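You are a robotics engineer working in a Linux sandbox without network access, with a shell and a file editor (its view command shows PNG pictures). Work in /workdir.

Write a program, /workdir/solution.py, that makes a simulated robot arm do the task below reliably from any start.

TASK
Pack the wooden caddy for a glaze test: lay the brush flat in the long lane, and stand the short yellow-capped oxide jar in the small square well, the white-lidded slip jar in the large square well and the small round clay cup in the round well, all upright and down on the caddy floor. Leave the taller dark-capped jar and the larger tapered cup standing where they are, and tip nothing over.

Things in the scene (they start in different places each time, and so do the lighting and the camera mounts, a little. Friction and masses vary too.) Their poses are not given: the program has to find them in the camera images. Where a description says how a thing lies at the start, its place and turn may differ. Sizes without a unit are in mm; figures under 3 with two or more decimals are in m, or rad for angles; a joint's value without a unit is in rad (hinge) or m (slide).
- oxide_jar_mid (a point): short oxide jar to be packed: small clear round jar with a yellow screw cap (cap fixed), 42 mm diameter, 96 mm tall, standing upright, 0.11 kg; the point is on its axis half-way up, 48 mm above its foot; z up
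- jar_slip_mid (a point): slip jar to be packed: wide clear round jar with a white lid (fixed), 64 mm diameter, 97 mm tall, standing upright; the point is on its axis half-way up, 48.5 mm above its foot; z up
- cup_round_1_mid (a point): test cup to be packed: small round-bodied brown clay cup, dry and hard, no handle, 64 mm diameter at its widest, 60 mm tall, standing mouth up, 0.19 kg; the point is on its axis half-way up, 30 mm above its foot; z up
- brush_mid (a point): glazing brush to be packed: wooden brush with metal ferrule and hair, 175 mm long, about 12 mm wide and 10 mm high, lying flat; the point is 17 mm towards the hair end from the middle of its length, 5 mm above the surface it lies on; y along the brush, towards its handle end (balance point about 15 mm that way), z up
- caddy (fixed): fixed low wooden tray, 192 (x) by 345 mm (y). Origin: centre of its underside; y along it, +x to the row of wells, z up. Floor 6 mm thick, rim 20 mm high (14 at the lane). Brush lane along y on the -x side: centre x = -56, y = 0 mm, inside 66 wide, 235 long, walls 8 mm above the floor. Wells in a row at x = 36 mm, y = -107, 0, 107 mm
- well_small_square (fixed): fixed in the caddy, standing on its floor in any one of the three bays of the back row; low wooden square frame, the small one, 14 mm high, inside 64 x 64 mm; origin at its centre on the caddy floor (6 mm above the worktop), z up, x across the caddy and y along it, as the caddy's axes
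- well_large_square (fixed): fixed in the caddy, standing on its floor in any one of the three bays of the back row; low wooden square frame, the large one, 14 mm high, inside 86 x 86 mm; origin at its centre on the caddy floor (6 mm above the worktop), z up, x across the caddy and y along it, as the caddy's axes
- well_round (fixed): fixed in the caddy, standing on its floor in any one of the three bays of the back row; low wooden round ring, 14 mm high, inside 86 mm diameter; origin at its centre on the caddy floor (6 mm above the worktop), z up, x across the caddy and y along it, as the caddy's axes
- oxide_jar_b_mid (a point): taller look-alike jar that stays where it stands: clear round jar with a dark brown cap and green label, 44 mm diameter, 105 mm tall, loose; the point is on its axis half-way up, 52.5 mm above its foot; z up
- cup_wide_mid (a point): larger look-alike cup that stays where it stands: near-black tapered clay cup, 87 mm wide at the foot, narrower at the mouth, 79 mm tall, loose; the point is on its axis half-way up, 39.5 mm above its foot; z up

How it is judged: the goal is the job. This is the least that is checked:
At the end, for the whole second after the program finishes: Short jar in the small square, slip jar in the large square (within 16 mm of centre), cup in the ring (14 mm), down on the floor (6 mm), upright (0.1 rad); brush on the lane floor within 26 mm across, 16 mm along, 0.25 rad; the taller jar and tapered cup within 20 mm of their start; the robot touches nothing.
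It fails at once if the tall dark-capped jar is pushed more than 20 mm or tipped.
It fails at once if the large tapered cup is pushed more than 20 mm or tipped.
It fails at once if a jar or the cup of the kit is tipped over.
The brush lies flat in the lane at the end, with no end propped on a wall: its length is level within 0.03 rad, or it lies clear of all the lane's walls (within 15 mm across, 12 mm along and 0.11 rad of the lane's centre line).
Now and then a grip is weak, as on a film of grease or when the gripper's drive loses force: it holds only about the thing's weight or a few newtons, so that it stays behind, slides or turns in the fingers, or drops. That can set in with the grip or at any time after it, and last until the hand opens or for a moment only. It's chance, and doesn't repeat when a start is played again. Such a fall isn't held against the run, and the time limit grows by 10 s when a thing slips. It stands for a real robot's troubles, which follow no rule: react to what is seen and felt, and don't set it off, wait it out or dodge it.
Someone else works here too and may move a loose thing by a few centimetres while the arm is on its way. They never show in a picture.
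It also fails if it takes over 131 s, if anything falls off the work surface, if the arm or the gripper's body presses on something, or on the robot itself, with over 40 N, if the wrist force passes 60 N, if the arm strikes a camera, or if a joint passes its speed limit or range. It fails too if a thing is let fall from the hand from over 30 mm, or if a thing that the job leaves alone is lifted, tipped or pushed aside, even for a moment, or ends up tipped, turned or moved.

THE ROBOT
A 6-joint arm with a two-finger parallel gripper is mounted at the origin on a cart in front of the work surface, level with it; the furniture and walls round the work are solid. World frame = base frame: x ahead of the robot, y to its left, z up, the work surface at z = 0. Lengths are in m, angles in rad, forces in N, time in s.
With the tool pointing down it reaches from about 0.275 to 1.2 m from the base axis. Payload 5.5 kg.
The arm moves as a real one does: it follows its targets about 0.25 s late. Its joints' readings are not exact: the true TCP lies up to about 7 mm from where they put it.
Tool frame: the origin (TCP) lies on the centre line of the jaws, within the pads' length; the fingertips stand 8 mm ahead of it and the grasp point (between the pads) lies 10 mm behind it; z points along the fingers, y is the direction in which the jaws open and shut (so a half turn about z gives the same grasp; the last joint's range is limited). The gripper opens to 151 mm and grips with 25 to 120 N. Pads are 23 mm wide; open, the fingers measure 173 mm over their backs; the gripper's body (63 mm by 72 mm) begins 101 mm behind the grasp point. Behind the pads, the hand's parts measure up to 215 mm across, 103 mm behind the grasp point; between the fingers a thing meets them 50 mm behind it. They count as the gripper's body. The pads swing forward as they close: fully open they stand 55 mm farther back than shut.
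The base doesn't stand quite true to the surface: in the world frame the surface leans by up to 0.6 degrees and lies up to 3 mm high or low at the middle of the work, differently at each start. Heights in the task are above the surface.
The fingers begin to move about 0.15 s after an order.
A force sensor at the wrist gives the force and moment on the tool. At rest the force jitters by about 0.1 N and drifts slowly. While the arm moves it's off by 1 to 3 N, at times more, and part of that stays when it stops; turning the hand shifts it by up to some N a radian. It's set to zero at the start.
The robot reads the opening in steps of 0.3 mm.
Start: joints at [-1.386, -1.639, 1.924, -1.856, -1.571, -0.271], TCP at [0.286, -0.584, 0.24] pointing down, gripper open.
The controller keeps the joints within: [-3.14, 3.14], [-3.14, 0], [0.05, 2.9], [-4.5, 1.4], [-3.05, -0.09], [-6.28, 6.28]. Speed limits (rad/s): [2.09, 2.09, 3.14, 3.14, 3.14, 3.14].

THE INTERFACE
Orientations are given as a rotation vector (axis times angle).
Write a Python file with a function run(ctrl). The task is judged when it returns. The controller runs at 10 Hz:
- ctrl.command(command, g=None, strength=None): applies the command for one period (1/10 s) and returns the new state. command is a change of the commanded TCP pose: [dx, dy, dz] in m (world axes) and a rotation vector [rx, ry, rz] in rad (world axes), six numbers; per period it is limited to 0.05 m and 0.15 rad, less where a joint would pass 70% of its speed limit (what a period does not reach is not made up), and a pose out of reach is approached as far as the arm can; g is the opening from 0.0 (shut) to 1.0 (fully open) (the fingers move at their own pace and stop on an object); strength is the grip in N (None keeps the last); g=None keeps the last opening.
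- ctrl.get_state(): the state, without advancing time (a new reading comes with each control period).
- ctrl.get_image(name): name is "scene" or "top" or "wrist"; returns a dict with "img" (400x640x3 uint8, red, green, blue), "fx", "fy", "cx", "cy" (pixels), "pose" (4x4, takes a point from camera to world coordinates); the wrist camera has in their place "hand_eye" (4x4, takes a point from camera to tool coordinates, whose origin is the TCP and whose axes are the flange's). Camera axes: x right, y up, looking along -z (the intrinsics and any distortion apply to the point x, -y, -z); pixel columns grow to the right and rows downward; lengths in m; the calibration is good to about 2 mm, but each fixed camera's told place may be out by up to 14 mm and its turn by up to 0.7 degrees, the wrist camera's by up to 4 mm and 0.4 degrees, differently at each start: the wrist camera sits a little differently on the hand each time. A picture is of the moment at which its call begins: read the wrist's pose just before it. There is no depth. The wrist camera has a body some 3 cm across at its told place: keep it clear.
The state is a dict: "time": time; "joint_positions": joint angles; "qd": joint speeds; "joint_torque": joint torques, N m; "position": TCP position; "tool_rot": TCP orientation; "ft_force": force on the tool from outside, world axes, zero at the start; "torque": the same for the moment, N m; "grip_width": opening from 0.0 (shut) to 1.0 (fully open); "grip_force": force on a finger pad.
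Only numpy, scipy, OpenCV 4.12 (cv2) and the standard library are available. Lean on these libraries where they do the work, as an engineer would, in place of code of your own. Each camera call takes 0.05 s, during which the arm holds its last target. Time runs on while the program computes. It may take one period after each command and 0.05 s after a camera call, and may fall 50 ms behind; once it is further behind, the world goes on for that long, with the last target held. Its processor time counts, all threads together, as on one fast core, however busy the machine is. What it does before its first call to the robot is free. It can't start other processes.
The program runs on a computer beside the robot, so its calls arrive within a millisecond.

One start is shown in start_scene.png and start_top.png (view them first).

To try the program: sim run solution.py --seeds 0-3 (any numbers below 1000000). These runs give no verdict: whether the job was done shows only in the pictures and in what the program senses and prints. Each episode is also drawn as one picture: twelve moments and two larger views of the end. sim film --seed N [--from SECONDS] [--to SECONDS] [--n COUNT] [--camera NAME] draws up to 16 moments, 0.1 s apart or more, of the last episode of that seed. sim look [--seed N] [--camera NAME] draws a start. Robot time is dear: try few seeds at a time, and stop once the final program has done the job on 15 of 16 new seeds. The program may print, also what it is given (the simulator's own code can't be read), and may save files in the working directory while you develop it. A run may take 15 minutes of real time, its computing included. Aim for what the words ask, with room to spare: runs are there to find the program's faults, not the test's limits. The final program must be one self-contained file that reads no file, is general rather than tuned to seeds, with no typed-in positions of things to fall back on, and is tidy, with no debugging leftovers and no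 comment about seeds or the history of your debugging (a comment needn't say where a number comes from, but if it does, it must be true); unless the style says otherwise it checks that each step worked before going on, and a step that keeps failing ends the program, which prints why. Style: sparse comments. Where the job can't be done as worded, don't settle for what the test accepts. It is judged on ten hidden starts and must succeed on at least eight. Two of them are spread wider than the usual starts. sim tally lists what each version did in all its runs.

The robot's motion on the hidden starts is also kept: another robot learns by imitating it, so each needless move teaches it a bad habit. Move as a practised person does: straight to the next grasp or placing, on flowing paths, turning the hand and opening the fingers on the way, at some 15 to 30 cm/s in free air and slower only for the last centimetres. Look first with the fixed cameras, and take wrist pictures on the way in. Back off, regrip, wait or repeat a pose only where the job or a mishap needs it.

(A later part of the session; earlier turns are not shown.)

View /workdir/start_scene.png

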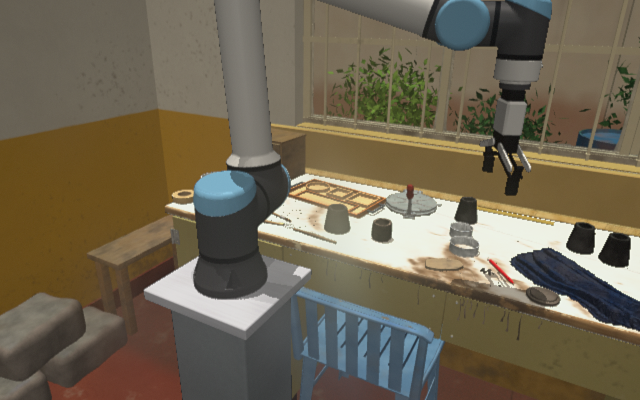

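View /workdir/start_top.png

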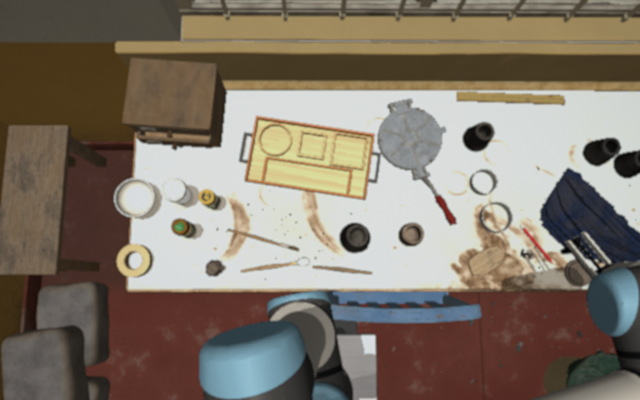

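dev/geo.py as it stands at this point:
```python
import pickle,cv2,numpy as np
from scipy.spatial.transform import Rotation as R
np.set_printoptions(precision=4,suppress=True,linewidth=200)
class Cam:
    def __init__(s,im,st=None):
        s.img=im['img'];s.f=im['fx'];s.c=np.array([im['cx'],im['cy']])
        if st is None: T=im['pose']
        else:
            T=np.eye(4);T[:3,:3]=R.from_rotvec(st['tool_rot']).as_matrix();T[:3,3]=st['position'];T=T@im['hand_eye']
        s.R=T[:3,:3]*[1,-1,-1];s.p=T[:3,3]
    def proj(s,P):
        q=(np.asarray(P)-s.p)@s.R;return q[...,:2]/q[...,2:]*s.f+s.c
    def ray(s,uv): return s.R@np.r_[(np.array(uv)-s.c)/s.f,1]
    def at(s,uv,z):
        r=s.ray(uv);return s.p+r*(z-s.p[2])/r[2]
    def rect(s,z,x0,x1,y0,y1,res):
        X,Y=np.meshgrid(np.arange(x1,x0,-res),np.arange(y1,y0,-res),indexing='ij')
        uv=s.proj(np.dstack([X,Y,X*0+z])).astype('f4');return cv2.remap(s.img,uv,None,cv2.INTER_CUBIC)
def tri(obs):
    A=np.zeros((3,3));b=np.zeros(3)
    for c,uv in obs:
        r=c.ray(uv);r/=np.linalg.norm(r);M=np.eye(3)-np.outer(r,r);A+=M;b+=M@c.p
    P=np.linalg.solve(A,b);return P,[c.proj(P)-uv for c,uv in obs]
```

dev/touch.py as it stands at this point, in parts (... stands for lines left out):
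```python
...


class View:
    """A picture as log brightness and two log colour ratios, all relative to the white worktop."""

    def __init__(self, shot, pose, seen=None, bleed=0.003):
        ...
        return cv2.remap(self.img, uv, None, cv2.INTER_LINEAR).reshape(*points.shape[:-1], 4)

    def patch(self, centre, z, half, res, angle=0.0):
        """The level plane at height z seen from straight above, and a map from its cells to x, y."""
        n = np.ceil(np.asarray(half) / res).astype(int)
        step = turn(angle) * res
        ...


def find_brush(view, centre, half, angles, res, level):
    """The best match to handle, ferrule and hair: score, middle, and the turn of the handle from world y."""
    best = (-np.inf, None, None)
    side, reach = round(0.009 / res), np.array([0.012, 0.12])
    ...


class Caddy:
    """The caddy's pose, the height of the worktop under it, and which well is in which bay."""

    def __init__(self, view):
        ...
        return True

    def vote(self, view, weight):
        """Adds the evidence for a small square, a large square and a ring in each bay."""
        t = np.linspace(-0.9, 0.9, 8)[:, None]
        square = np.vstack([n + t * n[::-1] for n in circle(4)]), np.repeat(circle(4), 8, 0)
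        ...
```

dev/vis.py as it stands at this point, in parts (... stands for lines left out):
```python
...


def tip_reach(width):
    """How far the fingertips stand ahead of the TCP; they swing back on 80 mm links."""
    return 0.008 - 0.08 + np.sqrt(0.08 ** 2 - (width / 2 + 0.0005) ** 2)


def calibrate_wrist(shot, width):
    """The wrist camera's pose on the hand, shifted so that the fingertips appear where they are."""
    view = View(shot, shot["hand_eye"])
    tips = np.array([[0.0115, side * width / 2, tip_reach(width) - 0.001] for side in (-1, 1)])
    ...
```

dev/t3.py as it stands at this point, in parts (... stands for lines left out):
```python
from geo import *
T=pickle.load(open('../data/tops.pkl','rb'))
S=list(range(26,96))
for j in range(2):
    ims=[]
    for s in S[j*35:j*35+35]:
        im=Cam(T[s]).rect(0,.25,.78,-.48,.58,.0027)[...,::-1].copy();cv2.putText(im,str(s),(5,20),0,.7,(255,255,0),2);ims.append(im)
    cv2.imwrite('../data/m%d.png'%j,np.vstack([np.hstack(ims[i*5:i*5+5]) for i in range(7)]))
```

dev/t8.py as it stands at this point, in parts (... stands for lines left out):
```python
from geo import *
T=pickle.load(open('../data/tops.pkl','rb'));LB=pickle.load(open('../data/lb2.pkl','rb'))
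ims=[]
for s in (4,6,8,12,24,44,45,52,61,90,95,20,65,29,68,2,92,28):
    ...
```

```bash
cd /workdir; cat > solution.py <<'E'
"""Packs the glaze-test caddy: the brush in the lane, two jars and a cup in their wells.

The top camera gives the layout, wrist pictures taken on the way correct it, and
every move is an arch checked against a cylinder model of what stands on the bench.
"""
import itertools
from collections import namedtuple

import cv2
import numpy as np
from scipy import ndimage
from scipy.interpolate import BSpline
from scipy.optimize import least_squares
from scipy.spatial.transform import Rotation

cv2.setNumThreads(1)

# outline: height and radius of the circle seen from afar; mix: brightness and warmth that are higher inside it;
# rims: radii of the circles on its top, seen from close by.
Round = namedtuple("Round", "height radius outline mix faint rims")
ROUNDS = {
    "oxide jar": Round(0.096, 0.022, (0.096, 0.0195), (0, 1), 0.03, (0.0203,)),
    "slip jar": Round(0.097, 0.032, (0.096, 0.029), (1, 0), 0.006, (0.024, 0.0275, 0.0305, 0.032)),
    "cup": Round(0.060, 0.032, (0.032, 0.033), (-1, 0), 0.03, (0.0215, 0.029)),
    "tall jar": Round(0.105, 0.023, (0.105, 0.021), (-1, 1), 0.03, (0.0212,)),
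    "wide cup": Round(0.079, 0.044, (0.010, 0.044), (-1, 0), 0.03, ()),
    "bowl": Round(0.050, 0.056, (0.045, 0.055), (1, 0), 0.02, ()),
    "tape roll": Round(0.040, 0.046, (0.030, 0.046), (0, 1), 0.02, ()),
    "clay lump": Round(0.035, 0.025, (0.015, 0.022), (-1, 0), 0.03, ()),
}
# tips: height of the fingertips above the thing's foot when it is held; well: index into Caddy.bays().
Grip = namedtuple("Grip", "width tips well tolerance")
KIT = {
    "brush": Grip(0.010, 0.0025, None, 0.011),
    "cup": Grip(0.064, 0.023, 2, 0.012),
    "oxide jar": Grip(0.042, 0.060, 0, 0.012),
    "slip jar": Grip(0.064, 0.062, 1, 0.012),
}
BENCH_MID, BENCH_HALF = np.array([0.54, 0.03]), np.array([0.29, 0.52])
CADDY_HALF, CADDY_FLOOR, CADDY_RIM = np.array([0.096, 0.1725]), 0.006, 0.020
BAYS, LANE = np.array([[0.036, -0.107], [0.036, 0.0], [0.036, 0.107]]), np.array([-0.056, 0.0])
BRUSH_BALANCE = 0.012  # from the middle of the brush, hair included, towards the handle end
FULL_OPENING, STRENGTH = 0.151, 30.0
SPEED, TURN_RATE, ACCEL, CREEP = 0.27, 0.9, 0.7, 0.005
MARGIN = 0.025
LIGHT, WARM, GREEN, SEEN = range(4)
UP = np.array([0.0, 0.0, 1.0])


class GiveUp(Exception):
    pass


def turn(angle):
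    c, s = np.cos(angle), np.sin(angle)
    return np.array([[c, -s], [s, c]])


def wrap(angle, period=2 * np.pi):
    return (angle + period / 2) % period - period / 2


def circle(n):
    a = np.arange(n) * 2 * np.pi / n
    return np.c_[np.cos(a), np.sin(a)]


def at_height(xy, z):
    xy = np.asarray(xy, float)
    return np.concatenate([xy, np.broadcast_to(z, xy.shape[:-1])[..., None]], -1)


def ramp(x, low, high):
    return np.clip((x - low) / (high - low), 0, 1)


def ease(x, low, high):
    u = ramp(x, low, high)
    return u * u * (3 - 2 * u)


def norm(v):
    return np.linalg.norm(v, axis=-1)


# ---------------------------------------------------------------- seeing

class View:
    """A picture as log brightness and two log colour ratios, all relative to the white worktop."""

    def __init__(self, shot, pose, bleed=0.0022):
        self.K = np.array([[shot["fx"], 0, shot["cx"]], [0, shot["fy"], shot["cy"]], [0, 0, 1]])
        self.axes, self.eye = pose[:3, :3] * [1, -1, -1], pose[:3, 3].copy()
        self.bleed = bleed  # angle by which blur lets the white worktop eat into an outline
        log = cv2.LUT(shot["img"], np.log(np.arange(256, dtype=np.float32) + 10))
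        mix = np.array([[1 / 3, 1 / 3, 1 / 3], [1, 0, -1], [-1, 1, 0]], np.float32)
        some = log[::8, ::8].reshape(-1, 3)
        white = np.median(some[some[:, 2] >= np.percentile(some[:, 2], 90)], 0)
        self.img = cv2.merge([cv2.transform(log, np.c_[mix, -mix @ white]), np.ones(log.shape[:2], np.float32)])

    def project(self, points):
        q = (points - self.eye) @ self.axes @ self.K.T
        return q[..., :2] / np.maximum(q[..., 2:], 1e-3)

    def sample(self, points):
        uv = self.project(points).astype(np.float32).reshape(-1, points.shape[-2], 2)
        return cv2.remap(self.img, uv, None, cv2.INTER_LINEAR).reshape(*points.shape[:-1], 4)

    def patch(self, centre, z, half, res, angle=0.0):
        """The level plane at height z seen from straight above, and a map from its cells to x, y."""
        n = np.ceil(np.asarray(half) / res).astype(int)
        step = turn(angle) * res
        corner = centre - step @ n
        plane = np.c_[at_height(step[:, 1], 0), at_height(step[:, 0], 0), at_height(corner, z) - self.eye]
        img = cv2.warpPerspective(self.img, self.K @ self.axes.T @ plane, (2 * n[1] + 1, 2 * n[0] + 1),
                                  flags=cv2.INTER_LINEAR | cv2.WARP_INVERSE_MAP)
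        return img, lambda cells: corner + np.asarray(cells) @ step.T

    def hide(self, pieces):
        seen = np.ones(self.img.shape[:2], np.float32)
        for piece in pieces:
            hull = cv2.convexHull(np.clip(self.project(piece), -2000, 2000).round().astype(np.int32))
            cv2.fillConvexPoly(seen, hull, 0)
        self.img[..., SEEN] *= cv2.erode(seen, np.ones((3, 3)))


def peaks(score, count):
    cells = np.argwhere(score >= cv2.dilate(score, np.ones((5, 5))))
    return cells[np.argsort(-score[tuple(cells.T)])[:count]]


def slope_of(img):
    return (cv2.Sobel(img, -1, 0, 1) + 1j * cv2.Sobel(img, -1, 1, 0)) / 8


def roundness(img, shape, radius):
    """How well the edges round each cell form a circle of that radius, in cells."""
    slope = -slope_of(cv2.GaussianBlur(img[..., :2] @ np.float32(shape.mix), (0, 0), 0.7))
    size = np.abs(slope) + 1e-9
    weight, way = size / (cv2.dilate(size, np.ones((5, 5))) + shape.faint), slope / size
    n = int(radius) + 2
    i, j = np.mgrid[-n:n + 1, -n:n + 1]
    ring, outward = np.exp(-(np.hypot(i, j) - radius) ** 2), np.exp(1j * np.arctan2(j, i))
    score = 0
    for share in 0.25, 0.4, 0.35:
        for part in np.real, np.imag:
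            kernel = part(ring * outward) * share / ring.sum()
            score += cv2.filter2D(part(weight * way), -1, kernel, borderType=cv2.BORDER_CONSTANT)
        way, outward = way * way, outward * outward
    return score


NEAR, FAR = circle(24)[:, 0] > 0.4, circle(24)[:, 0] < -0.4


def bands(view, spots, level, z):
    """A sampler of rings round the spots, as radius x spot x direction; direction 0 is towards the camera."""
    toward = view.eye[:2] - spots
    angle = np.arctan2(toward[:, 1:], toward[:, :1]) + np.arange(24) * np.pi / 12
    rays = np.stack([np.cos(angle), np.sin(angle)], -1)

    def band(r0, r1, channel, height=z):
        radii = np.linspace(r0, r1, 5)[:, None, None, None]
        return view.sample(at_height(spots[:, None] + radii * rays, level + height))[..., channel]
    return band


def share(x, low, high, side=slice(None)):
    x = ramp(x, low, high)[..., side].mean(-1)
    return x.mean(0) if x.ndim == 2 else x


def likeness(view, name, spots, level=0.0):
    """Colour and shading cues that tell the named thing from other circles."""
    z, r = ROUNDS[name].outline
    band = bands(view, spots, level, z)
    if name == "oxide jar":
        return (share(band(0.013, 0.017, WARM), 0.3, 0.8) - share(-band(0.013, 0.017, GREEN), 0.25, 0.45)
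                - 0.5 * share(band(0.025, 0.030, WARM), 0.3, 0.6) - share(band(0, 0.008, GREEN), 0.1, 0.3))
    if name == "tall jar":
        return share(band(0, 0.008, GREEN), 0, 0.3) + share(band(0.015, 0.018, WARM), 0.2, 0.6) - 1
    if name in ("wide cup", "clay lump"):
        return (share(-band(0.005, r - 0.005, LIGHT), 0.3, 1.0) - np.abs(band(0.005, r - 0.005, WARM).mean((0, 2)))
                - share(-band(r + 0.005, r + 0.012, LIGHT), 0.4, 1.4))
    if name == "tape roll":
        return share(band(0.030, 0.042, WARM), 0.1, 0.3) - share(band(0, 0.012, WARM), 0.1, 0.3)
    if name == "bowl":
        return 0.6 - share(-band(0.005, 0.045, LIGHT), 0.3, 1.0) - share(band(0.005, 0.045, WARM), 0.1, 0.3)
    edge = band(r - 0.004, r + 0.004, LIGHT)
    if name == "cup":
        rim = band(0.015, 0.031, LIGHT, ROUNDS[name].height)
        step = band(r + 0.005, r + 0.010, LIGHT).mean(0) - band(r - 0.007, r - 0.003, LIGHT).mean(0)
        return (share(step, 0, 0.5) + share(edge[3] - edge[1], 0, 0.15) + 0.7 * share(rim[2] - rim[4], 0, 0.15, NEAR)
                + 0.6 * ramp(band(0.005, r - 0.005, WARM).mean((0, 2)), 0, 0.15) - 0.5 * share(-edge[0], 1.6, 2.2) - 2)
    # The white lid: the jar shows as a grey crescent towards the camera, and elsewhere its edge is faint.
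    rim, around = band(r - 0.001, r + 0.007, LIGHT).min(0), band(r + 0.009, r + 0.025, LIGHT)
    foot = band(0.025, 0.036, LIGHT, 0.003)
    stain = band(r - 0.001, r + 0.007, WARM).max(0) - band(r - 0.008, r - 0.004, WARM).mean(0)
    return (0.6 * share(edge[1] - edge[3], 0, 0.1, NEAR) + 0.6 * share(foot[4] - foot[:3].min(0), 0, 0.1, NEAR)
            - 0.5 * share(np.minimum(edge[0], around[:3].max(0)) - rim, 0.05, 0.3, FAR)
            - 1.2 * share(np.ptp(around, axis=0), 0.03, 0.2, ~NEAR) - 1.3 * share(edge[0] - rim, 0.5, 0.9)
            - 1.1 * ramp(-np.median(band(0.004, r - 0.005, LIGHT), (0, 2)), 0.1, 0.9)
            - 0.8 * share(stain, 0.03, 0.2, NEAR) - 0.5 * share(band(r + 0.010, r + 0.016, WARM), 0.25, 0.5))


def survey_round(view, name):
    """Places on the bench where the named thing may stand, the likeliest first, and their scores."""
    shape = ROUNDS[name]
    res = 0.002 if shape.rims else 0.003
    img, to_xy = view.patch(BENCH_MID, shape.outline[0], BENCH_HALF, res)
    score = roundness(img, shape, shape.outline[1] / res)
    cells = peaks(score, 40)
    total = score[tuple(cells.T)] + likeness(view, name, to_xy(cells))
    order = np.argsort(-total)
    return to_xy(cells[order]), total[order]


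def rim_match(view, name, centre, top, reach, res=0.001):
    """How well the thing's top fits at each place within reach of the centre, and how much of it shows there."""
    shape = ROUNDS[name]
    n = int(max(shape.rims) / res) + 3
    img, to_xy = view.patch(centre, top, np.full(2, reach + n * res), res)
    slope = slope_of(cv2.GaussianBlur(img[..., :2], (0, 0), 0.7))
    twice = slope[..., LIGHT] ** 2 + (0.1 if name == "slip jar" else 0.5) * slope[..., WARM] ** 2
    size = np.sqrt(np.abs(twice)) + 1e-9
    seen = (cv2.erode(img[..., SEEN], np.ones((5, 5))) > 0.98).astype(np.float32)
    weight = 2 * seen * size / (size + cv2.dilate(size, np.ones((3, 3))) + shape.faint)
    i, j = np.mgrid[-n:n + 1, -n:n + 1]
    ring = sum(np.exp(-(np.hypot(i, j) - r / res) ** 2) for r in shape.rims)
    ring = np.float32(ring / ring.sum())

    def harmonics(way, scale):
        return np.float32(np.dstack([way.real, way.imag, (way * way).real, (way * way).imag]) * scale[..., None])

    fit = cv2.matchTemplate(harmonics(twice / size ** 2, weight),
                            harmonics(np.exp(2j * np.arctan2(j, i)), ring / 2), cv2.TM_CCORR)
    visible = cv2.matchTemplate(seen, ring, cv2.TM_CCORR)
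    return fit / np.maximum(visible, 0.7), visible, lambda cells: to_xy(np.asarray(cells) + n)


def sight_round(view, name, centre, level, reach):
    """The place of the named thing near the centre in a wrist picture, or None."""
    height = ROUNDS[name].height
    fit, visible, to_xy = rim_match(view, name, centre, level + height, reach)
    cells = peaks(fit, 8)
    score, spots = fit[tuple(cells.T)], to_xy(cells)
    band = bands(view, spots, level, height)
    if name == "slip jar":
        lid = band(0.004, 0.029, LIGHT)
        good = ((score > 0.24) & (share(-lid, 1.1, 1.3) < 0.35) & (share(band(0.004, 0.024, WARM), 0.2, 0.3) < 0.35)
                & (share(lid[:3].min(0) - lid[4], 0.3, 0.5) < 0.35))
    elif name == "cup":
        rim = band(0.018, 0.032, LIGHT)
        pale = share(rim[2] - rim[0], 0, 0.2, ~NEAR) + share(rim[2] - rim[4], 0, 0.2, NEAR)
        good = (score > 0.36) & (pale > 0.6) & (share(-band(0.023, 0.027, LIGHT), 0.15, 0.3) > 0.7)
        score = score + 0.2 * pale
    else:
        good = (score > 0.42) & (likeness(view, name, spots, level) > 0.35)
        score = score - 0.5 * share(band(0.023, 0.026, WARM), 0.5, 0.8, FAR)
    good &= visible[tuple(cells.T)] > 0.65
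    if not good.any():
        return None
    cell = cells[np.where(good, score, -1).argmax()]
    top = np.clip(fit - 0.8 * fit[tuple(cell)], 0, None)
    top[norm(np.moveaxis(np.indices(fit.shape), 0, -1) - cell) > 3.5] = 0
    return to_xy(ndimage.center_of_mass(top))


def find_brush(view, centre, half, angles, res, level, both_ways=False):
    """The best match to handle, ferrule and hair: score, middle, and the turn of the handle from world y."""
    best = (-np.inf, None, None)
    side, border = round(0.009 / res), np.ceil(np.array([0.012, 0.12]) / res).astype(int)

    def ridge(img):
        return img - np.maximum(np.roll(img, side, 0), np.roll(img, -side, 0))

    for angle in angles:
        img, to_xy = view.patch(centre, level + 0.005, np.abs(turn(angle)).T @ half + border * res, res, angle)
        light, warm, _, seen = cv2.split(cv2.GaussianBlur(img, (0, 0), 0.0015 / res))
        seen = (cv2.erode(seen, np.ones((side + 1, 1))) > 0.98).astype(np.float32)
        wood = ridge(warm - 0.6 * light)
        wood = (0.8 * ramp(wood, 0, 0.2) + 0.2 * ramp(wood, 0.2, 1.2)) * seen
        dark = ramp(ridge(-light), 0, 0.4) * seen
        wood, dark, seen, warm, light = (np.cumsum(c[border[0]:-border[0]], 1) for c in (wood, dark, seen, warm, light))
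        for way in (1, -1) if both_ways else (1,):

            def mean(sums, y0, y1):
                a, b = border[1] + round(way * y0 / res), border[1] + round(way * y1 / res)
                n = sums.shape[1] - 2 * border[1]
                return (sums[:, b:b + n] - sums[:, a:a + n]) / (b - a)

            handle, neck, ferrule, hair = (-0.049, 0.101), (-0.049, -0.025), (-0.073, -0.049), (-0.097, -0.073)
            score = (mean(wood, *handle) / np.maximum(mean(seen, *handle), 0.6)
                     + 0.35 * mean(dark, -0.101, -0.073)
                     + 0.25 * ramp(mean(warm, *neck) - mean(warm, *ferrule), 0, 0.7) * mean(seen, -0.073, -0.025)
                     + 0.35 * ramp(mean(light, *ferrule) - mean(light, *hair), 0, 0.8) * mean(seen, -0.097, -0.049)
                     - 0.2 * mean(wood, 0.103, 0.118) - 0.2 * mean(dark, -0.118, -0.105))
            cell = np.unravel_index(score.argmax(), score.shape)
            if score[cell] > best[0]:
                best = (score[cell], to_xy(cell + border), wrap(angle + np.pi * (way < 0)))
    return best


def sight_brush(view, centre, angle, level, reach, swing):
    rough = find_brush(view, centre, np.full(2, reach), angle + np.arange(-swing, swing + 0.01, 0.05), 0.003, level)
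    score, xy, angle = find_brush(view, rough[1], np.full(2, 0.008), rough[2] + np.linspace(-0.03, 0.03, 5), 0.001, level)
    return (xy, angle) if score > 0.95 else None


class Caddy:
    """The caddy's pose, the height of the worktop under it, and which well is in which bay."""

    def __init__(self, view):
        res, best = 0.004, -np.inf
        size = np.round(2 * CADDY_HALF / res).astype(int)[::-1] | 1
        for angle in np.radians(np.arange(-45, 46, 3)):
            img, to_xy = view.patch(BENCH_MID, 0.014, (0.35, 0.5), res, angle)
            wood = ramp(img[..., WARM], 0.08, 0.22)
            score = cv2.blur(wood, tuple(size)) - 0.9 * cv2.blur(wood, tuple(size + 14))
            if score.max() > best:
                best, self.angle = score.max(), angle
                self.xy = to_xy(np.unravel_index(score.argmax(), score.shape))
        if best < 0.12:
            raise GiveUp("the caddy is not to be seen")
        self.level, self.votes = 0.0, np.zeros((3, 3))
        self.refine(view, (0.016, 0.010, 0.010), free_level=False)
        self.vote(view, 0.3)

    def to_world(self, xy):
        return self.xy + np.asarray(xy) @ turn(self.angle).T

    def covers(self, xy, border):
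        return (np.abs((xy - self.xy) @ turn(self.angle)) < CADDY_HALF + border).all(-1)

    def refine(self, view, reaches, free_level=True):
        """Fits the outline to where wood meets worktop; keeps the fit if three sides bear it out."""
        along, sides = np.linspace(-0.95, 0.95, 32)[:, None], np.array([[1, 0], [-1, 0], [0, 1], [0, -1]])
        outline = np.vstack([(n + along * n[::-1]) * CADDY_HALF for n in sides])
        facing = np.repeat(sides, len(along), 0)
        pose = np.r_[self.xy, self.angle, self.level]
        for reach in reaches:
            arm, normals = outline @ turn(pose[2]).T, facing @ turn(pose[2]).T
            outward = ((pose[:2] + arm - view.eye[:2]) * normals).sum(1)
            # The outline is the rim's top where a side faces away from the camera, otherwise its foot.
            z = pose[3] + np.where(facing[:, 0] < 0, 0.014, CADDY_RIM) * (outward > 0)
            steps = np.linspace(-reach, reach, 21)
            line = view.sample(at_height((pose[:2] + arm)[:, None] + steps[:, None] * normals[:, None], z[:, None]))
            fall = -ndimage.gaussian_filter1d(line[..., WARM], 1.2, order=1, mode="nearest")
            top = np.clip(fall - 0.7 * fall.max(1, keepdims=True), 0, None)
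            top *= np.abs(np.arange(21) - fall.argmax(1)[:, None]) < 4
            good = (line[..., SEEN].min(1) > 0.98) & (fall.max(1) > 0.02)
            miss = top @ steps / (top.sum(1) + 1e-9) + view.bleed * (view.eye[2] - z)
            slopes = np.c_[normals, arm[:, 0] * normals[:, 1] - arm[:, 1] * normals[:, 0],
                           outward / (view.eye[2] - z) * free_level]
            weight = good * 1.0
            for _ in range(5):
                step = np.linalg.solve((slopes.T * weight) @ slopes + np.diag([0.05, 0.05, 1e-3, 0.05]),
                                       (slopes.T * weight) @ miss)
                weight = good / (1 + ((miss - slopes @ step) / (reach / 6)) ** 2)
            pose += step
        agree = (good & (np.abs(miss - slopes @ step) < reach / 4)).reshape(4, -1).sum(1)
        if agree[:2].min() < 8 or agree[2:].max() < 10 or abs(pose[3]) > 0.02:
            return False
        self.xy, self.angle, self.level = pose[:2], pose[2], pose[3]
        return True

    def vote(self, view, weight):
        """Adds the evidence for a small square, a large square and a ring in each bay."""
        t = np.linspace(-0.9, 0.9, 8)[:, None]
        square = np.vstack([n + t * n[::-1] for n in circle(4)]), np.repeat(circle(4), 8, 0)
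        across = np.linspace(-0.003, 0.008, 9)[:, None, None]
        scores, seen = np.zeros((3, 3)), np.ones((3, 3))
        for k, ((unit, normals), half) in enumerate([(square, 0.032), (square, 0.043), ((circle(32),) * 2, 0.043)]):
            walls = self.to_world(BAYS[:, None, None] + unit * half + across * normals)
            line = view.sample(at_height(walls, self.level + CADDY_RIM - 0.001))
            change = np.abs(np.diff(line[..., :2], axis=1)).sum((1, 3))
            shown = line[..., SEEN].min(1) > 0.98
            scores[k] = (ramp(change, 0.05, 0.3) * shown).sum(1) / np.maximum(shown.sum(1), 1)
            seen[k] = shown.mean(1)
        self.votes += weight * scores * (seen.min(0) > 0.8)

    def bays(self):
        return max(itertools.permutations(range(3)), key=lambda order: self.votes[range(3), order].sum())

    def place_for(self, name):
        return self.to_world(LANE if name == "brush" else BAYS[self.bays()[KIT[name].well]])

    def posts(self):
        grid = np.mgrid[-1:1:7j, -1:1:13j].reshape(2, -1).T
        return posts(self.to_world(grid * (CADDY_HALF - 0.014)), 0.016, 0, CADDY_RIM)


def posts(xy, radius, bottom, top):
    """Obstacles as upright cylinders: rows of x, y, radius, bottom, top."""
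    xy = np.reshape(xy, (-1, 2))
    return np.c_[xy, np.column_stack([np.broadcast_to(v, len(xy)) for v in (radius, bottom, top)])]


def find_furniture(view, caddy):
    """Posts along large dark wooden things: the chest of drawers and the wall."""
    res = 0.005
    img, to_xy = view.patch(BENCH_MID + [0.15, 0], 0, BENCH_HALF + [0.1, -0.03], res)
    cells = np.moveaxis(np.indices(img.shape[:2]), 0, -1)
    dark = (img[..., LIGHT] < -0.5) & (img[..., WARM] > 0.08) & ~caddy.covers(to_xy(cells), 0.01)
    dark = cv2.morphologyEx(np.uint8(dark), cv2.MORPH_CLOSE, np.ones((3, 3)))
    dark = cv2.morphologyEx(dark, cv2.MORPH_OPEN, np.ones((23, 23)), borderValue=0)
    outlines = cv2.findContours(dark, cv2.RETR_EXTERNAL, cv2.CHAIN_APPROX_NONE)[0]
    return posts(to_xy(np.vstack([np.zeros((0, 2))] + [o[::5, 0, ::-1] for o in outlines])), 0.014, 0, 0.19)


def find_lever(view):
    """Posts along the press's lever, whose red grip rises towards the robot and overhangs the bench."""
    res = 0.002
    img, to_xy = view.patch(BENCH_MID, 0, BENCH_HALF - 0.04, res)
    red = -img[..., GREEN] - np.abs(img[..., WARM] + img[..., GREEN]) > 0.17
    labels, count = ndimage.label(ndimage.binary_opening(red, iterations=2))
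    sizes = np.bincount(labels.ravel(), minlength=2)[1:]
    if sizes.max() < 120:
        return np.zeros((0, 5))
    shade = to_xy(np.argwhere(labels == sizes.argmax() + 1))
    axis = np.linalg.svd(shade - shade.mean(0), full_matrices=False)[2][0]
    axis *= -np.sign(axis[0])
    ends = shade.mean(0) + np.outer(np.percentile((shade - shade.mean(0)) @ axis, [1, 99]), axis)
    heights = np.array([0.125, 0.18])
    root, tip = ends + (view.eye[:2] - ends) * heights[:, None] / view.eye[2]
    knots = np.array([[*(root + 0.8 * (root - tip)), 0.04], [*root, heights[0]], [*tip, heights[1]]])
    line = np.vstack([np.linspace(a, b, 7) for a, b in zip(knots, knots[1:])])
    return posts(line[:, :2], 0.014, line[:, 2] - 0.014, line[:, 2] + 0.014)


# ---------------------------------------------------------------- the hand

def tip_reach(width):
    """How far the fingertips stand ahead of the TCP; they swing back on 80 mm links."""
    return 0.008 - 0.08 + np.sqrt(0.08 ** 2 - (width / 2 + 0.0005) ** 2)


def rotation(pose):
    """A pose is x, y, z, yaw and lean; the hand leans about the jaws' axis, away from the camera's side."""
    pose = np.asarray(pose)
    return Rotation.from_euler("ZYX", np.stack([pose[..., 3], -pose[..., 4], np.full_like(pose[..., 3], np.pi)], -1))


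def hand_outline(width):
    """Corners, in the tool frame, of convex pieces that cover the hand in a wrist picture."""
    tip, gap = tip_reach(width), width / 2

    def box(x, y, z):
        return np.array(list(itertools.product((-x, x), y, z)))

    pad = box(0.0115, (gap, gap + 0.011), (tip, tip - 0.037))
    knuckle = box(0.012, (gap + 0.008, gap + 0.024), (tip - 0.026, tip - 0.04))
    links = np.vstack([box(0.011, (gap + 0.009,), (tip - 0.04,)), box(0.011, (0.007,), (-0.125,)),
                       box(0.021, (gap + 0.014, gap + 0.034), (tip - 0.047, tip - 0.06)),
                       box(0.021, (0.012, 0.037), (-0.135,))])
    pieces = [np.vstack([pad[::2], knuckle]), pad, links]
    return pieces + [p * [1, -1, 1] for p in pieces] + [box(0.013, (-0.034, 0.034), (-0.122, -0.17))]


def hand_balls(width):
    """Balls that fill the hand, camera and wrist: rows of x, y, z in the tool frame and radius."""
    tip, gap = tip_reach(width), width / 2
    finger = [[x, gap + 0.005, tip - z, 0.007] for x in (-0.005, 0.005) for z in (0.006, 0.019)]
    finger += [[0, gap + 0.011, tip - 0.036, 0.015]]
    for x in -0.008, 0.008:
        finger += list(np.linspace([x, gap + 0.019, tip - 0.052, 0.017], [x, 0.025, -0.125, 0.017], 4))
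    body = [[0, 0, -0.15, 0.043], [0, 0, -0.2, 0.045], [0, 0, -0.26, 0.055], [0, 0, -0.36, 0.085],
            [0.095, 0.015, -0.215, 0.035]]
    return np.vstack([finger, np.array(finger) * [1, -1, 1, 1], body])


def calibrate_wrist(shot, width):
    """The wrist camera's pose on the hand, shifted so that the fingertips appear where they are."""
    view = View(shot, shot["hand_eye"])
    tips = np.array([[0.0115, side * width / 2, tip_reach(width) - 0.001] for side in (-1, 1)])
    red = cv2.GaussianBlur(np.float32(shot["img"][..., 0]), (0, 0), 1)
    across, down = cv2.Sobel(red, -1, 1, 0), cv2.Sobel(red, -1, 0, 1)
    shifts = np.mgrid[-12:12.1:0.25, -12:12.1:0.25].reshape(2, -1).T
    t, seen = np.linspace(0, 1, 12)[:, None], []
    for side, corner in zip((-1, 1), view.project(tips)):
        at = corner + shifts[:, None]
        end, face = at + [side, 0] * (3 + 11 * t), at + [-0.4 * side, 3] + t * [-3.5 * side, 24]
        fit = (cv2.remap(down, np.float32(end), None, cv2.INTER_CUBIC)
               + side * cv2.remap(across, np.float32(face), None, cv2.INTER_CUBIC))
        seen.append(corner + shifts[fit.sum(1).argmin()])
    shift = least_squares(lambda d: (view.project(tips - d) - seen).ravel(), np.zeros(3)).x
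    hand_eye = shot["hand_eye"].copy()
    if norm(shift) < 0.009:
        hand_eye[:3, 3] += shift
    return hand_eye


# ---------------------------------------------------------------- planning

def clearance(poses, balls, obstacles):
    """For each pose, the least distance from the balls to the obstacles."""
    centres = poses[:, None, :3] + balls[:, :3] @ rotation(poses).as_matrix().transpose(0, 2, 1)
    near = norm(obstacles[:, None, :2] - centres[::2, ::6, :2].reshape(-1, 2)).min(1) < 0.16
    x, y, z = np.float32(centres).transpose(2, 0, 1)[..., None]
    ox, oy, radius, bottom, top = np.float32(obstacles[near]).T
    side, over = np.sqrt((x - ox) ** 2 + (y - oy) ** 2) - radius, np.maximum(z - top, bottom - z)
    gap = np.sqrt(np.maximum(side, 0) ** 2 + np.maximum(over, 0) ** 2) + np.minimum(np.maximum(side, over), 0)
    return (gap.min(2, initial=1.0) - balls[:, 3]).min(1)


def arch(lead, gate, back, angles, balls, obstacles):
    """The shortest clear curve that sets out along the lead's points and comes to the gate against back."""
    def curve(rise, fall, tight):
        first, last = lead[-1] + UP * rise, gate + back * fall
        points = [*lead, first, *([first + (last - first) * k for k in (0.2, 0.8)] if tight else []), last, gate]
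        points = np.array([p for p, q in zip(points, [np.inf] + points) if norm(p - q) > 1e-6])
        knots = np.r_[0, 0, np.linspace(0, 1, len(points) - 1), 1, 1]
        xyz = BSpline(knots, points, 2)(np.linspace(0, 1, 61))
        way = np.r_[0, np.cumsum(norm(np.diff(xyz, axis=0)))]
        return np.c_[xyz, angles[0] + ease(way, 0.05 * way[-1], 0.9 * way[-1])[:, None] * (angles[1] - angles[0])], way

    rises = (0.04, 0.07, 0.11, 0.16, 0.22) if len(lead) == 1 else (0, 0.04, 0.09, 0.16)
    options = itertools.product(rises, (0.04, 0.07, 0.11, 0.16), (False, True))
    best = (np.inf, None)
    for option in sorted(options, key=lambda o: o[0] + o[1] + 0.07 * o[2]):
        poses, way = curve(*option)
        gap, way = clearance(poses[::3], balls, obstacles), way[::3]
        wanted = np.minimum(MARGIN, np.minimum(gap[0] + 0.1 * way, gap[-1] + 0.1 * (way[-1] - way)) - 0.004)
        lack = (wanted - gap).max()
        if lack <= 0:
            return poses
        best = min(best, (lack + 0.02 * (option[0] + option[1]), poses), key=lambda b: b[0])
    return best[1]


class Glide:
    """A timed path: straight out, along a curve to the gate, then straight in to a goal that may still shift."""

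    def __init__(self, start, curve, goal, speed=0.0, overrun=0.0, creep=0.0):
        inward = (goal - curve[-1]) / norm(goal - curve[-1])
        out = np.linspace(start, curve[0], 8)[:-1] if norm(curve[0] - start) > 1e-4 else np.zeros((0, 5))
        self.poses = np.vstack([out, curve, np.linspace(curve[-1], goal + inward * overrun, 61)[1:]])
        self.goal, self.shift, self.time = goal, np.zeros(5), 0.0
        steps = np.diff(self.poses, axis=0)
        length = np.maximum(norm(steps[:, :3]), norm(steps[:, 3:]) * SPEED / TURN_RATE) + 1e-9
        bend = norm(np.diff(steps[:, :3] / length[:, None], axis=0)) * 2 / (length[1:] + length[:-1])
        limit = np.r_[speed, np.minimum(SPEED, np.sqrt(1.2 * ACCEL / (bend + 1e-6))), 0]
        gate = len(out) + len(curve) - 1
        left = np.maximum((goal - self.poses[gate:]) @ inward, 0)
        slow = CREEP + 4.5 * np.maximum(left - creep, 0) if creep else 0.03 + 2.2 * left
        limit[gate:] = np.minimum(limit[gate:], slow)
        for i in range(1, len(limit)):
            limit[i] = min(limit[i], np.sqrt(limit[i - 1] ** 2 + 2 * ACCEL * length[i - 1]))
        for i in range(len(limit) - 2, 0, -1):
            limit[i] = min(limit[i], np.sqrt(limit[i + 1] ** 2 + 2 * ACCEL * length[i]))
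        self.times = np.r_[0, np.cumsum(2 * length / (limit[1:] + limit[:-1]))]
        self.out_time, self.gate_time = self.times[len(out)], self.times[gate]

    @property
    def done(self):
        return self.time >= self.times[-1]

    def advance(self, dt, goal, may_enter=True):
        lag = goal - self.goal - self.shift
        self.shift += np.clip(0.6 * lag, -dt * np.array([0.06, 0.06, 0.06, 0.3, 0.3]), dt * np.array([0.06, 0.06, 0.06, 0.3, 0.3]))
        held = self.time <= self.gate_time and not (may_enter and norm(lag[:3]) < 0.006)
        self.time = min(self.time + dt, self.gate_time if held else np.inf)
        pose = np.array([np.interp(self.time, self.times, column) for column in self.poses.T])
        return pose + self.shift * ease(self.time, self.out_time, (self.out_time + self.gate_time) / 2)


class Arm:
    """Keeps track of the commanded pose and of what the sensors say."""

    def __init__(self, ctrl):
        self.ctrl, self.state = ctrl, ctrl.get_state()
        x_axis = self.frame()[:3, 0]
        self.pose = np.r_[self.position, np.arctan2(x_axis[1], x_axis[0]), 0.0]
        self.velocity, self.opening, self.dt = np.zeros(3), self.width, 0.1
        self.forces = [self.state["ft_force"]]

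    position = property(lambda self: self.state["position"])
    width = property(lambda self: self.state["grip_width"] * FULL_OPENING)
    time = property(lambda self: self.state["time"])

    def frame(self):
        frame = np.eye(4)
        frame[:3, :3], frame[:3, 3] = Rotation.from_rotvec(self.state["tool_rot"]).as_matrix(), self.position
        return frame

    def step(self, pose=None):
        pose = self.pose if pose is None else pose
        move, spin = pose[:3] - self.pose[:3], (rotation(pose) * rotation(self.pose).inv()).as_rotvec()
        part = min(1, 0.045 / (norm(move) + 1e-9), 0.14 / (norm(spin) + 1e-9))
        self.state = self.ctrl.command(np.r_[move, spin] * part, g=self.opening / FULL_OPENING, strength=STRENGTH)
        self.pose, self.velocity, self.dt = self.pose + (pose - self.pose) * part, move * part / self.dt, 0.1
        self.forces = self.forces[-5:] + [self.state["ft_force"]]

    def picture(self, name):
        self.dt += 0.05
        return self.ctrl.get_image(name)

    def push(self):
        """The force that has come on in the last moments."""
        return self.forces[-1] - np.median(self.forces[:-1], 0)

    def recoil(self, away):
        self.step(np.r_[self.position + away, self.pose[3:]])
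        self.velocity = np.zeros(3)


# ---------------------------------------------------------------- the job

class Thing:
    """A loose thing: the places where it may be, the likeliest first, until the wrist camera has seen it."""

    def __init__(self, spots, angle=0.0):
        self.spots, self.angle = list(spots), angle
        self.sighted, self.misses = -np.inf, 0

    xy = property(lambda self: self.spots[0])

    def saw(self, xy, time):
        if time - self.sighted < 0.7 and norm(xy - self.xy) < 0.005:
            xy = 0.7 * xy + 0.3 * self.xy
        self.spots, self.sighted, self.misses = [xy], time, 0


class Packer:
    def __init__(self, ctrl):
        self.arm = Arm(ctrl)
        self.home = self.arm.pose.copy()
        self.hand_eye = calibrate_wrist(self.arm.picture("wrist"), self.arm.width)
        top = self.top_view()
        self.caddy = Caddy(top)
        self.top_caddy, self.top_error = self.caddy.xy.copy(), None
        self.things = {name: self.survey(top, name) for name in (*KIT, "tall jar")}
        self.fixtures = np.vstack([find_furniture(top, self.caddy), find_lever(top), *self.bystanders(top)])
        self.released, self.placed = None, set()

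    def top_view(self):
        shot = self.arm.picture("top")
        pose = shot["pose"].copy()
        if getattr(self, "top_error", None) is not None:
            pose[:2, 3] += self.top_error
        return View(shot, pose)

    def survey(self, top, name):
        if name == "brush":
            score, xy, angle = find_brush(top, BENCH_MID - [0.09, 0], np.array([0.15, 0.28]),
                                          np.radians(np.arange(-90, 90, 4)), 0.003, 0, both_ways=True)
            if score < 0.7:
                raise GiveUp("the brush is not to be seen")
            return Thing([xy], angle)
        spots, scores = survey_round(top, name)
        keep = ~self.caddy.covers(spots, 0.01) & (scores > scores[0] - 0.8)
        keep &= [k == 0 or norm(spots[:k] - spot).min() > 0.03 for k, spot in enumerate(spots)]
        return Thing(spots[keep][:5] if keep.any() else spots[:1])

    def bystanders(self, top):
        taken = [thing.xy for thing in self.things.values()]
        for name, shape in ROUNDS.items():
            if not shape.rims:
                for spot, score in zip(*survey_round(top, name)):
                    if score > 0.9 and norm(spot - taken).min() > 0.04 and not self.caddy.covers(spot, 0):
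                        taken.append(spot)
                        yield posts(spot, shape.radius, 0, shape.height)

    def obstacles(self, but=None):
        found = [self.fixtures, self.caddy.posts()]
        for name, thing in self.things.items():
            if name != but and name in ROUNDS:
                found.append(posts(thing.xy, ROUNDS[name].radius, 0, ROUNDS[name].height + CADDY_FLOOR * (name in self.placed)))
        found = np.vstack(found)
        found[:, 3:] += self.caddy.level
        return found

    def floor_under(self, xy):
        return self.caddy.level + CADDY_FLOOR * self.caddy.covers(xy, 0)

    def in_place(self, name):
        thing = self.things[name]
        straight = name != "brush" or abs(wrap(thing.angle - self.caddy.angle, np.pi)) < 0.12
        return straight and norm(thing.xy - self.caddy.place_for(name)) < KIT[name].tolerance

    # Looking.

    def wrist_view(self):
        frame, width = self.arm.frame(), self.arm.width
        view = View(self.arm.picture("wrist"), frame @ self.hand_eye, bleed=0.0012)
        view.hide([piece @ frame[:3, :3].T + frame[:3, 3] for piece in hand_outline(width)])
        return view

    def see_caddy(self, view):
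        reaches = (0.035, 0.02, 0.01, 0.006) if self.top_error is None else (0.01, 0.006)
        if not self.caddy.refine(view, reaches):
            return
        if not self.placed - {"brush"}:
            self.caddy.vote(view, 1.0)
        # What only the top camera has seen shares that camera's error at the caddy.
        if self.top_error is None:
            self.top_error = self.caddy.xy - self.top_caddy
            self.fixtures[:, :2] += self.top_error
            for thing in self.things.values():
                if thing.sighted < 0:
                    thing.spots = [spot + self.top_error for spot in thing.spots]

    def see_thing(self, view, name, reach=0.06):
        thing = self.things[name]
        for k, spot in enumerate(thing.spots):
            floor = self.floor_under(spot)
            if name == "brush":
                shown = view.sample(at_height(spot + np.outer(np.linspace(-0.1, 0.05, 12), turn(thing.angle)[:, 1]), floor))
            else:
                shown = view.sample(at_height(spot + circle(16) * 0.035, floor + ROUNDS[name].height))
            shown, distance = shown[:, SEEN].mean(), norm(spot - view.eye[:2])
            if shown < 0.45 or distance > 0.2:
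                continue
            if name == "brush":
                found, thing.angle = sight_brush(view, spot, thing.angle, floor, reach, 0.3) or (None, thing.angle)
            else:
                found = sight_round(view, name, spot, floor, reach)
            if found is not None:
                return thing.saw(found, self.arm.time)
            if k == 0 and shown > 0.9 and distance < 0.15:
                thing.misses += 1
        if thing.misses >= 3 and len(thing.spots) > 1:
            thing.spots, thing.misses = thing.spots[1:], 0

    def look(self, target):
        view = self.wrist_view()
        self.see_caddy(view)
        for name in self.things:
            if name != "brush" or name in (target, self.released):
                self.see_thing(view, name, 0.02 if name in self.placed else 0.06)

    def slide_in_hand(self, view, name, foot):
        """How far the held thing has slid down, judged by where its top appears; None if that is unclear."""
        top = foot + UP * ROUNDS[name].height
        slides, fits = np.arange(-0.009, 0.037, 0.003), []
        for slide in slides:
            fit, _, _ = rim_match(view, name, top[:2], top[2] - slide, 0.001)
            fits.append(fit.max())
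        best = np.clip(np.array(fits) - 0.85 * max(fits), 0, None) * (np.abs(slides - slides[np.argmax(fits)]) < 0.005)
        return best @ slides / best.sum() if max(fits) > 0.25 else None

    # Choosing poses.

    def pose_over(self, name, xy, floor, angles):
        """The pose in which the pads hold the named thing, standing on the floor at xy."""
        grip = KIT[name]
        pose = np.r_[xy, floor + grip.tips, angles]
        pads = 0.0 if name == "brush" else 0.012
        pose[:3] += UP * pads - rotation(pose).apply(UP * (tip_reach(grip.width) - pads))
        return pose

    def pick_pose(self, name, angles):
        thing = self.things[name]
        if name != "brush":
            return self.pose_over(name, thing.xy, self.floor_under(thing.xy), angles)
        yaw = angles[0] + wrap(thing.angle - np.pi / 2 - angles[0], np.pi)
        return self.pose_over(name, thing.xy + turn(thing.angle)[:, 1] * BRUSH_BALANCE, self.floor_under(thing.xy), (yaw, 0))

    def best_angles(self, pose_for, opening, obstacles, leans):
        """The yaw and lean with room for the open hand and the least turning; also the room there is."""
        balls, best = hand_balls(opening), (-np.inf,)
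        for lean in leans:
            yaws = self.arm.pose[3] + np.radians(np.arange(-180, 180, 10))
            poses = np.array([pose_for((yaw, lean)) for yaw in yaws[np.abs(yaws + np.pi / 2) < (3.2 if lean else 1.9)]])
            back = np.c_[-rotation(poses).apply(UP), np.zeros((len(poses), 2))]
            room = np.min([clearance(poses + back * d, balls, obstacles) for d in (0, 0.04, 0.09)], 0)
            value = (np.minimum(room, 0.02) - 0.004 * np.abs(poses[:, 3] - self.arm.pose[3])
                     - 0.003 * np.abs(poses[:, 3] + np.pi / 2) - 0.008 * lean - 0.006 * (lean > 0))
            k = value.argmax()
            best = max(best, (value[k], poses[k, 3:], room[k]), key=lambda b: b[0])
            if best[2] > 0.01:
                break
        return best[1:]

    def plan_grasp(self, name):
        obstacles = self.obstacles(but=name)
        if self.caddy.covers(self.things[name].xy, 0):
            obstacles = obstacles[obstacles[:, 4] > self.caddy.level + CADDY_RIM + 0.001]
        leans = (0,) if name == "brush" else np.radians([0, 20, 35, 50, 60])
        for play in (0.022, 0.014) if name == "brush" else (0.026, 0.018):
            opening = KIT[name].width + play
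            angles, room = self.best_angles(lambda a: self.pick_pose(name, a), opening, obstacles, leans)
            if room > 0.006:
                break
        return angles, opening, room

    # Moving.

    def route(self, goal, entry, balls, obstacles, rise=0.0, lead=(), **pace):
        """A glide from the commanded pose: out along the fingers or on with the present motion, in along them."""
        arm, back = self.arm, -rotation(goal).apply(UP)
        speed = norm(arm.velocity)
        if speed > 0.03:
            points = [arm.pose[:3], arm.pose[:3] + arm.velocity * (0.05 + speed / ACCEL / 2)]
        elif len(lead):
            points = list(arm.pose[:3] + np.array(lead))
        else:
            points = [arm.pose[:3] - rotation(arm.pose).apply(UP) * rise]
        if pace.get("overrun") and goal[4]:
            back = UP
        curve = arch(points, goal[:3] + back * entry, back, (arm.pose[3:], goal[3:]), balls, obstacles)
        return Glide(arm.pose, curve, goal, speed if speed > 0.03 else 0, **pace)

    def rise_from(self, name):
        """How far the fingers must draw back to be clear of the named thing."""
        if name is None:
            return 0.0
        if name == "brush":
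            return 0.025
        return ROUNDS[name].height - KIT[name].tips + 0.008 + ROUNDS[name].radius * np.sin(self.arm.pose[4])

    def travel(self, goal, target=None):
        """Takes the empty hand to the goal, looking on the way."""
        glide = self.route(goal, 0.002, hand_balls(self.arm.opening), self.obstacles(), self.rise_from(self.released))
        for tick in itertools.count():
            self.arm.step(glide.advance(self.arm.dt, goal))
            if tick % 2:
                self.look(target)
            if glide.done and norm(self.arm.position - goal[:3]) < 0.01 or tick > 100:
                break
        self.released = None

    def reach_for(self, name):
        """Brings the open hand round the named thing; False if it is not where it was thought to be."""
        arm, thing, glide, waited = self.arm, self.things[name], None, 0
        for tick in itertools.count():
            if glide is None or norm(aim[:2] - glide.goal[:2]) > 0.02 and glide.time > glide.out_time:
                angles, opening, room = self.plan_grasp(name)
                aim = self.pick_pose(name, angles)
                if name == "brush":
                    entry, pace = 0.04, {"creep": 0.002}
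                else:
                    entry, pace = ROUNDS[name].height - KIT[name].tips + 0.012 + 0.03 * np.sin(angles[1]), {}
                rise = self.rise_from(self.released) if glide is None else 0
                glide = self.route(aim, entry, hand_balls(max(opening, min(arm.opening, 0.1))), self.obstacles(), rise, **pace)
            if glide.time >= glide.out_time + 0.15 * bool(self.released):
                arm.opening = opening
            arm.step(glide.advance(arm.dt, aim, may_enter=arm.time - thing.sighted < 0.6))
            if norm(arm.push()) > (3 if glide.time > glide.gate_time + 0.7 else 10):
                touched_floor = name == "brush" and arm.position[2] - aim[2] < 0.004
                arm.recoil(UP * (0.003 if touched_floor else 0.02))
                self.released = name
                return touched_floor
            if glide.done and norm(arm.position - arm.pose[:3]) < (0.002 if name == "brush" else 0.006):
                return True
            if glide.time <= glide.gate_time and (tick % 2 or glide.gate_time - glide.time < 0.3):
                self.look(name)
                aim = self.pick_pose(name, angles)
            waited += glide.time == glide.gate_time or glide.done
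            if waited > 10:
                self.released = None
                return False

    def close_on(self, name):
        arm = self.arm
        arm.opening = 0.0
        for tick in range(12):
            before = arm.width
            arm.step()
            if tick >= 2 and before - arm.width < 0.001:
                break
        return -0.007 < arm.width - KIT[name].width < 0.012

    def let_go(self, name):
        arm = self.arm
        arm.opening = max(arm.width, KIT[name].width) + 0.016
        for _ in range(8):
            arm.step()
            if arm.width > arm.opening - 0.004:
                break
        self.released = name

    def carry(self, name):
        """Takes the held thing to its place and sets it down; False if it was lost on the way."""
        arm, thing, caddy = self.arm, self.things[name], self.caddy
        held, start = arm.width, arm.pose.copy()
        foot = at_height(thing.xy, self.floor_under(thing.xy))
        if name == "brush":
            hold = rotation(start).inv().apply(foot - start[:3])
            twist = wrap(thing.angle - start[3])
            load = at_height(np.outer(np.linspace(-0.095, 0.095, 9), turn(thing.angle)[:, 1]), 0.006), 0.006
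        else:
            hold = rotation(start).inv().apply(foot - start[:3])
            radius, height = ROUNDS[name].radius, ROUNDS[name].height
            load = np.vstack([at_height(circle(6) * (radius - 0.012), z) for z in (0.01, height / 2, height - 0.01)]), 0.013
        hold[1] = 0.0
        balls = np.vstack([hand_balls(held), at_height(rotation(start).inv().apply(load[0]) + hold, load[1])])

        def place_pose(angles, slide=0.0):
            pose = np.r_[caddy.place_for(name), caddy.level + CADDY_FLOOR + slide, angles]
            pose[:3] -= rotation(pose).apply(hold)
            return pose

        obstacles = self.obstacles(but=name)
        if name == "brush":
            angles = np.array([start[3] + wrap(caddy.angle - twist - start[3]), 0])
        else:
            tall = obstacles[obstacles[:, 4] > caddy.level + CADDY_RIM + 0.001]
            angles, _ = self.best_angles(place_pose, held + 0.016, tall, (start[4],))
        away = at_height(-turn(start[3])[:, 0], 0)
        lead = [UP * 0.004, UP * 0.014, UP * 0.016 + away * 0.04, UP * 0.03 + away * 0.09] if start[4] > 0.5 else ()
        aim = place_pose(angles)
        glide = self.route(aim, 0.034, balls, obstacles, 0.025, lead, overrun=0.008, creep=0.0035)
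        self.placed.discard(name)
        slide, seated = 0.0, None
        for tick in itertools.count():
            arm.step(glide.advance(arm.dt, aim))
            foot = arm.position + arm.frame()[:3, :3] @ hold
            gap = arm.position[2] - aim[2]
            if arm.width < held - (0.004 if name == "brush" else 0.012):
                thing.spots, thing.sighted = [foot[:2]], -np.inf
                return False
            if glide.time > glide.gate_time and arm.push()[2] > (2.5 if gap < 0.007 else 6) or glide.done:
                arm.recoil(UP * 0.0005)
                break
            if glide.time <= glide.gate_time + 0.15 and tick % 2 == 0:
                view = self.wrist_view()
                if name != "brush":
                    seen = self.slide_in_hand(view, name, foot)
                    if seen is not None:
                        seated = seen if seated is None else seated
                        slide = seen - seated if seen - seated > 0.003 else 0.0
                    view.hide([foot + np.vstack([at_height(circle(12) * radius, z) for z in (-slide, height)])])
                self.see_caddy(view)
                aim = place_pose(angles, slide)
        thing.spots, thing.sighted = [caddy.place_for(name)], -np.inf
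        thing.angle = caddy.angle
        self.placed.add(name)
        self.let_go(name)
        return True

    def search_for(self, name):
        """Looks for a thing that has gone astray: from above its last place, then with the top camera."""
        arm, thing = self.arm, self.things[name]
        start = arm.time
        arm.opening = max(arm.opening, KIT[name].width + 0.016)
        self.travel(np.r_[thing.xy, 0.2, arm.pose[3], 0], name)
        if thing.sighted < start:
            self.see_thing(self.wrist_view(), name, 0.14)
        if thing.sighted < start:
            self.travel(self.home)
            self.things[name] = self.survey(self.top_view(), name)

    def next_thing(self):
        """The first thing still to be packed that has room round it, or else the one with most room."""
        rooms = {}
        for name in KIT:
            if name not in self.placed or not self.in_place(name):
                rooms[name] = self.plan_grasp(name)[2]
                if rooms[name] > 0.006:
                    break
        return max(rooms, key=rooms.get, default=None)

    def pack(self):
        tries = dict.fromkeys(KIT, 0)
        while True:
            name = self.next_thing()
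            if name is None:
                if self.released is None:
                    return
                self.travel(self.arm.pose + np.r_[UP * 0.11, 0, 0])
                continue
            tries[name] += 1
            if tries[name] > 4:
                raise GiveUp(f"the {name} could not be packed in four tries")
            if not self.reach_for(name):
                print(f"the {name} is not where it was expected")
                self.search_for(name)
            elif not (self.close_on(name) and self.carry(name)):
                print(f"the {name} slipped from the hand")
                self.let_go(name)
                self.search_for(name)


def run(ctrl):
    try:
        Packer(ctrl).pack()
        print("the caddy is packed")
    except GiveUp as reason:
        print(f"stopped: {reason}")
E
cd dev; cat > t20.py <<'E'
import sys;sys.path.insert(0,'..')
from geo import pickle,Cam
from solution import *
import time
T=pickle.load(open('../data/tops.pkl','rb'));LB=pickle.load(open('../data/lb2.pkl','rb'))
class C:
    def __init__(s,k):s.k=k;s.d=pickle.load(open('../data/cap00.pkl','rb'))
    def get_state(s):return s.d['state']
    def get_image(s,n):return T[s.k] if n=='top' else s.d['wrist']
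ims=[];tt=[];B=[]
for s in range(96):
    t=time.process_time();P=Packer(C(s));tt.append(time.process_time()-t)
    res=.003;o=Cam(T[s]).rect(.01,.25,.9,-.55,.6,res)[...,::-1].copy()
    px=lambda p:tuple(np.round([(.6-p[1])/res,(.9-p[0])/res]).astype(int))
    for q in P.fixtures: cv2.circle(o,px(q),int(q[2]/res),(0,200,0),1)
    for n,t in P.things.items():
        cv2.circle(o,px(t.xy),3,(0,0,255),-1)
        if n in ROUNDS and norm(t.xy-LB[n,s])>.015: print(s,n,'rank',[round(float(norm(p-LB[n,s])),3) for p in t.spots])
    b=P.things['brush'];cv2.circle(o,px(b.xy+turn(b.angle)[:,1]*.1),3,(255,0,0),1)
    v=View(T[s],T[s]['pose']);b1=find_brush(v,b.xy,np.array([.01,.01]),[b.angle],.003,0)[0];b2=find_brush(v,np.array([.335,.04]),np.array([.015,.12]),np.radians(np.arange(-10,15,4)),.003,0,True)[0];B.append((round(float(b1-b2),2),round(float(b1),2),s))
    for n in KIT:
        a,op,room=P.plan_grasp(n)
        if room<.008 or a[1]>0: print(s,n,np.degrees(a).round(),op,round(room,3))
        if n!='brush':
            u=turn(a[0])[:,1]*(op/2+.011);cv2.line(o,px(P.things[n].xy-u),px(P.things[n].xy+u),(255,0,0),1)
    cv2.putText(o,'%d'%(s),(2,14),0,.5,(0,255,255));ims.append(o)
print(np.mean(tt),sorted(B)[:10])
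for j in range(2):cv2.imwrite('../data/m%d.png'%j,np.vstack([np.hstack((ims+[ims[0]]*4)[j*50+i*5:j*50+i*5+5]) for i in range(10)]))
E
python3 t20.py
```

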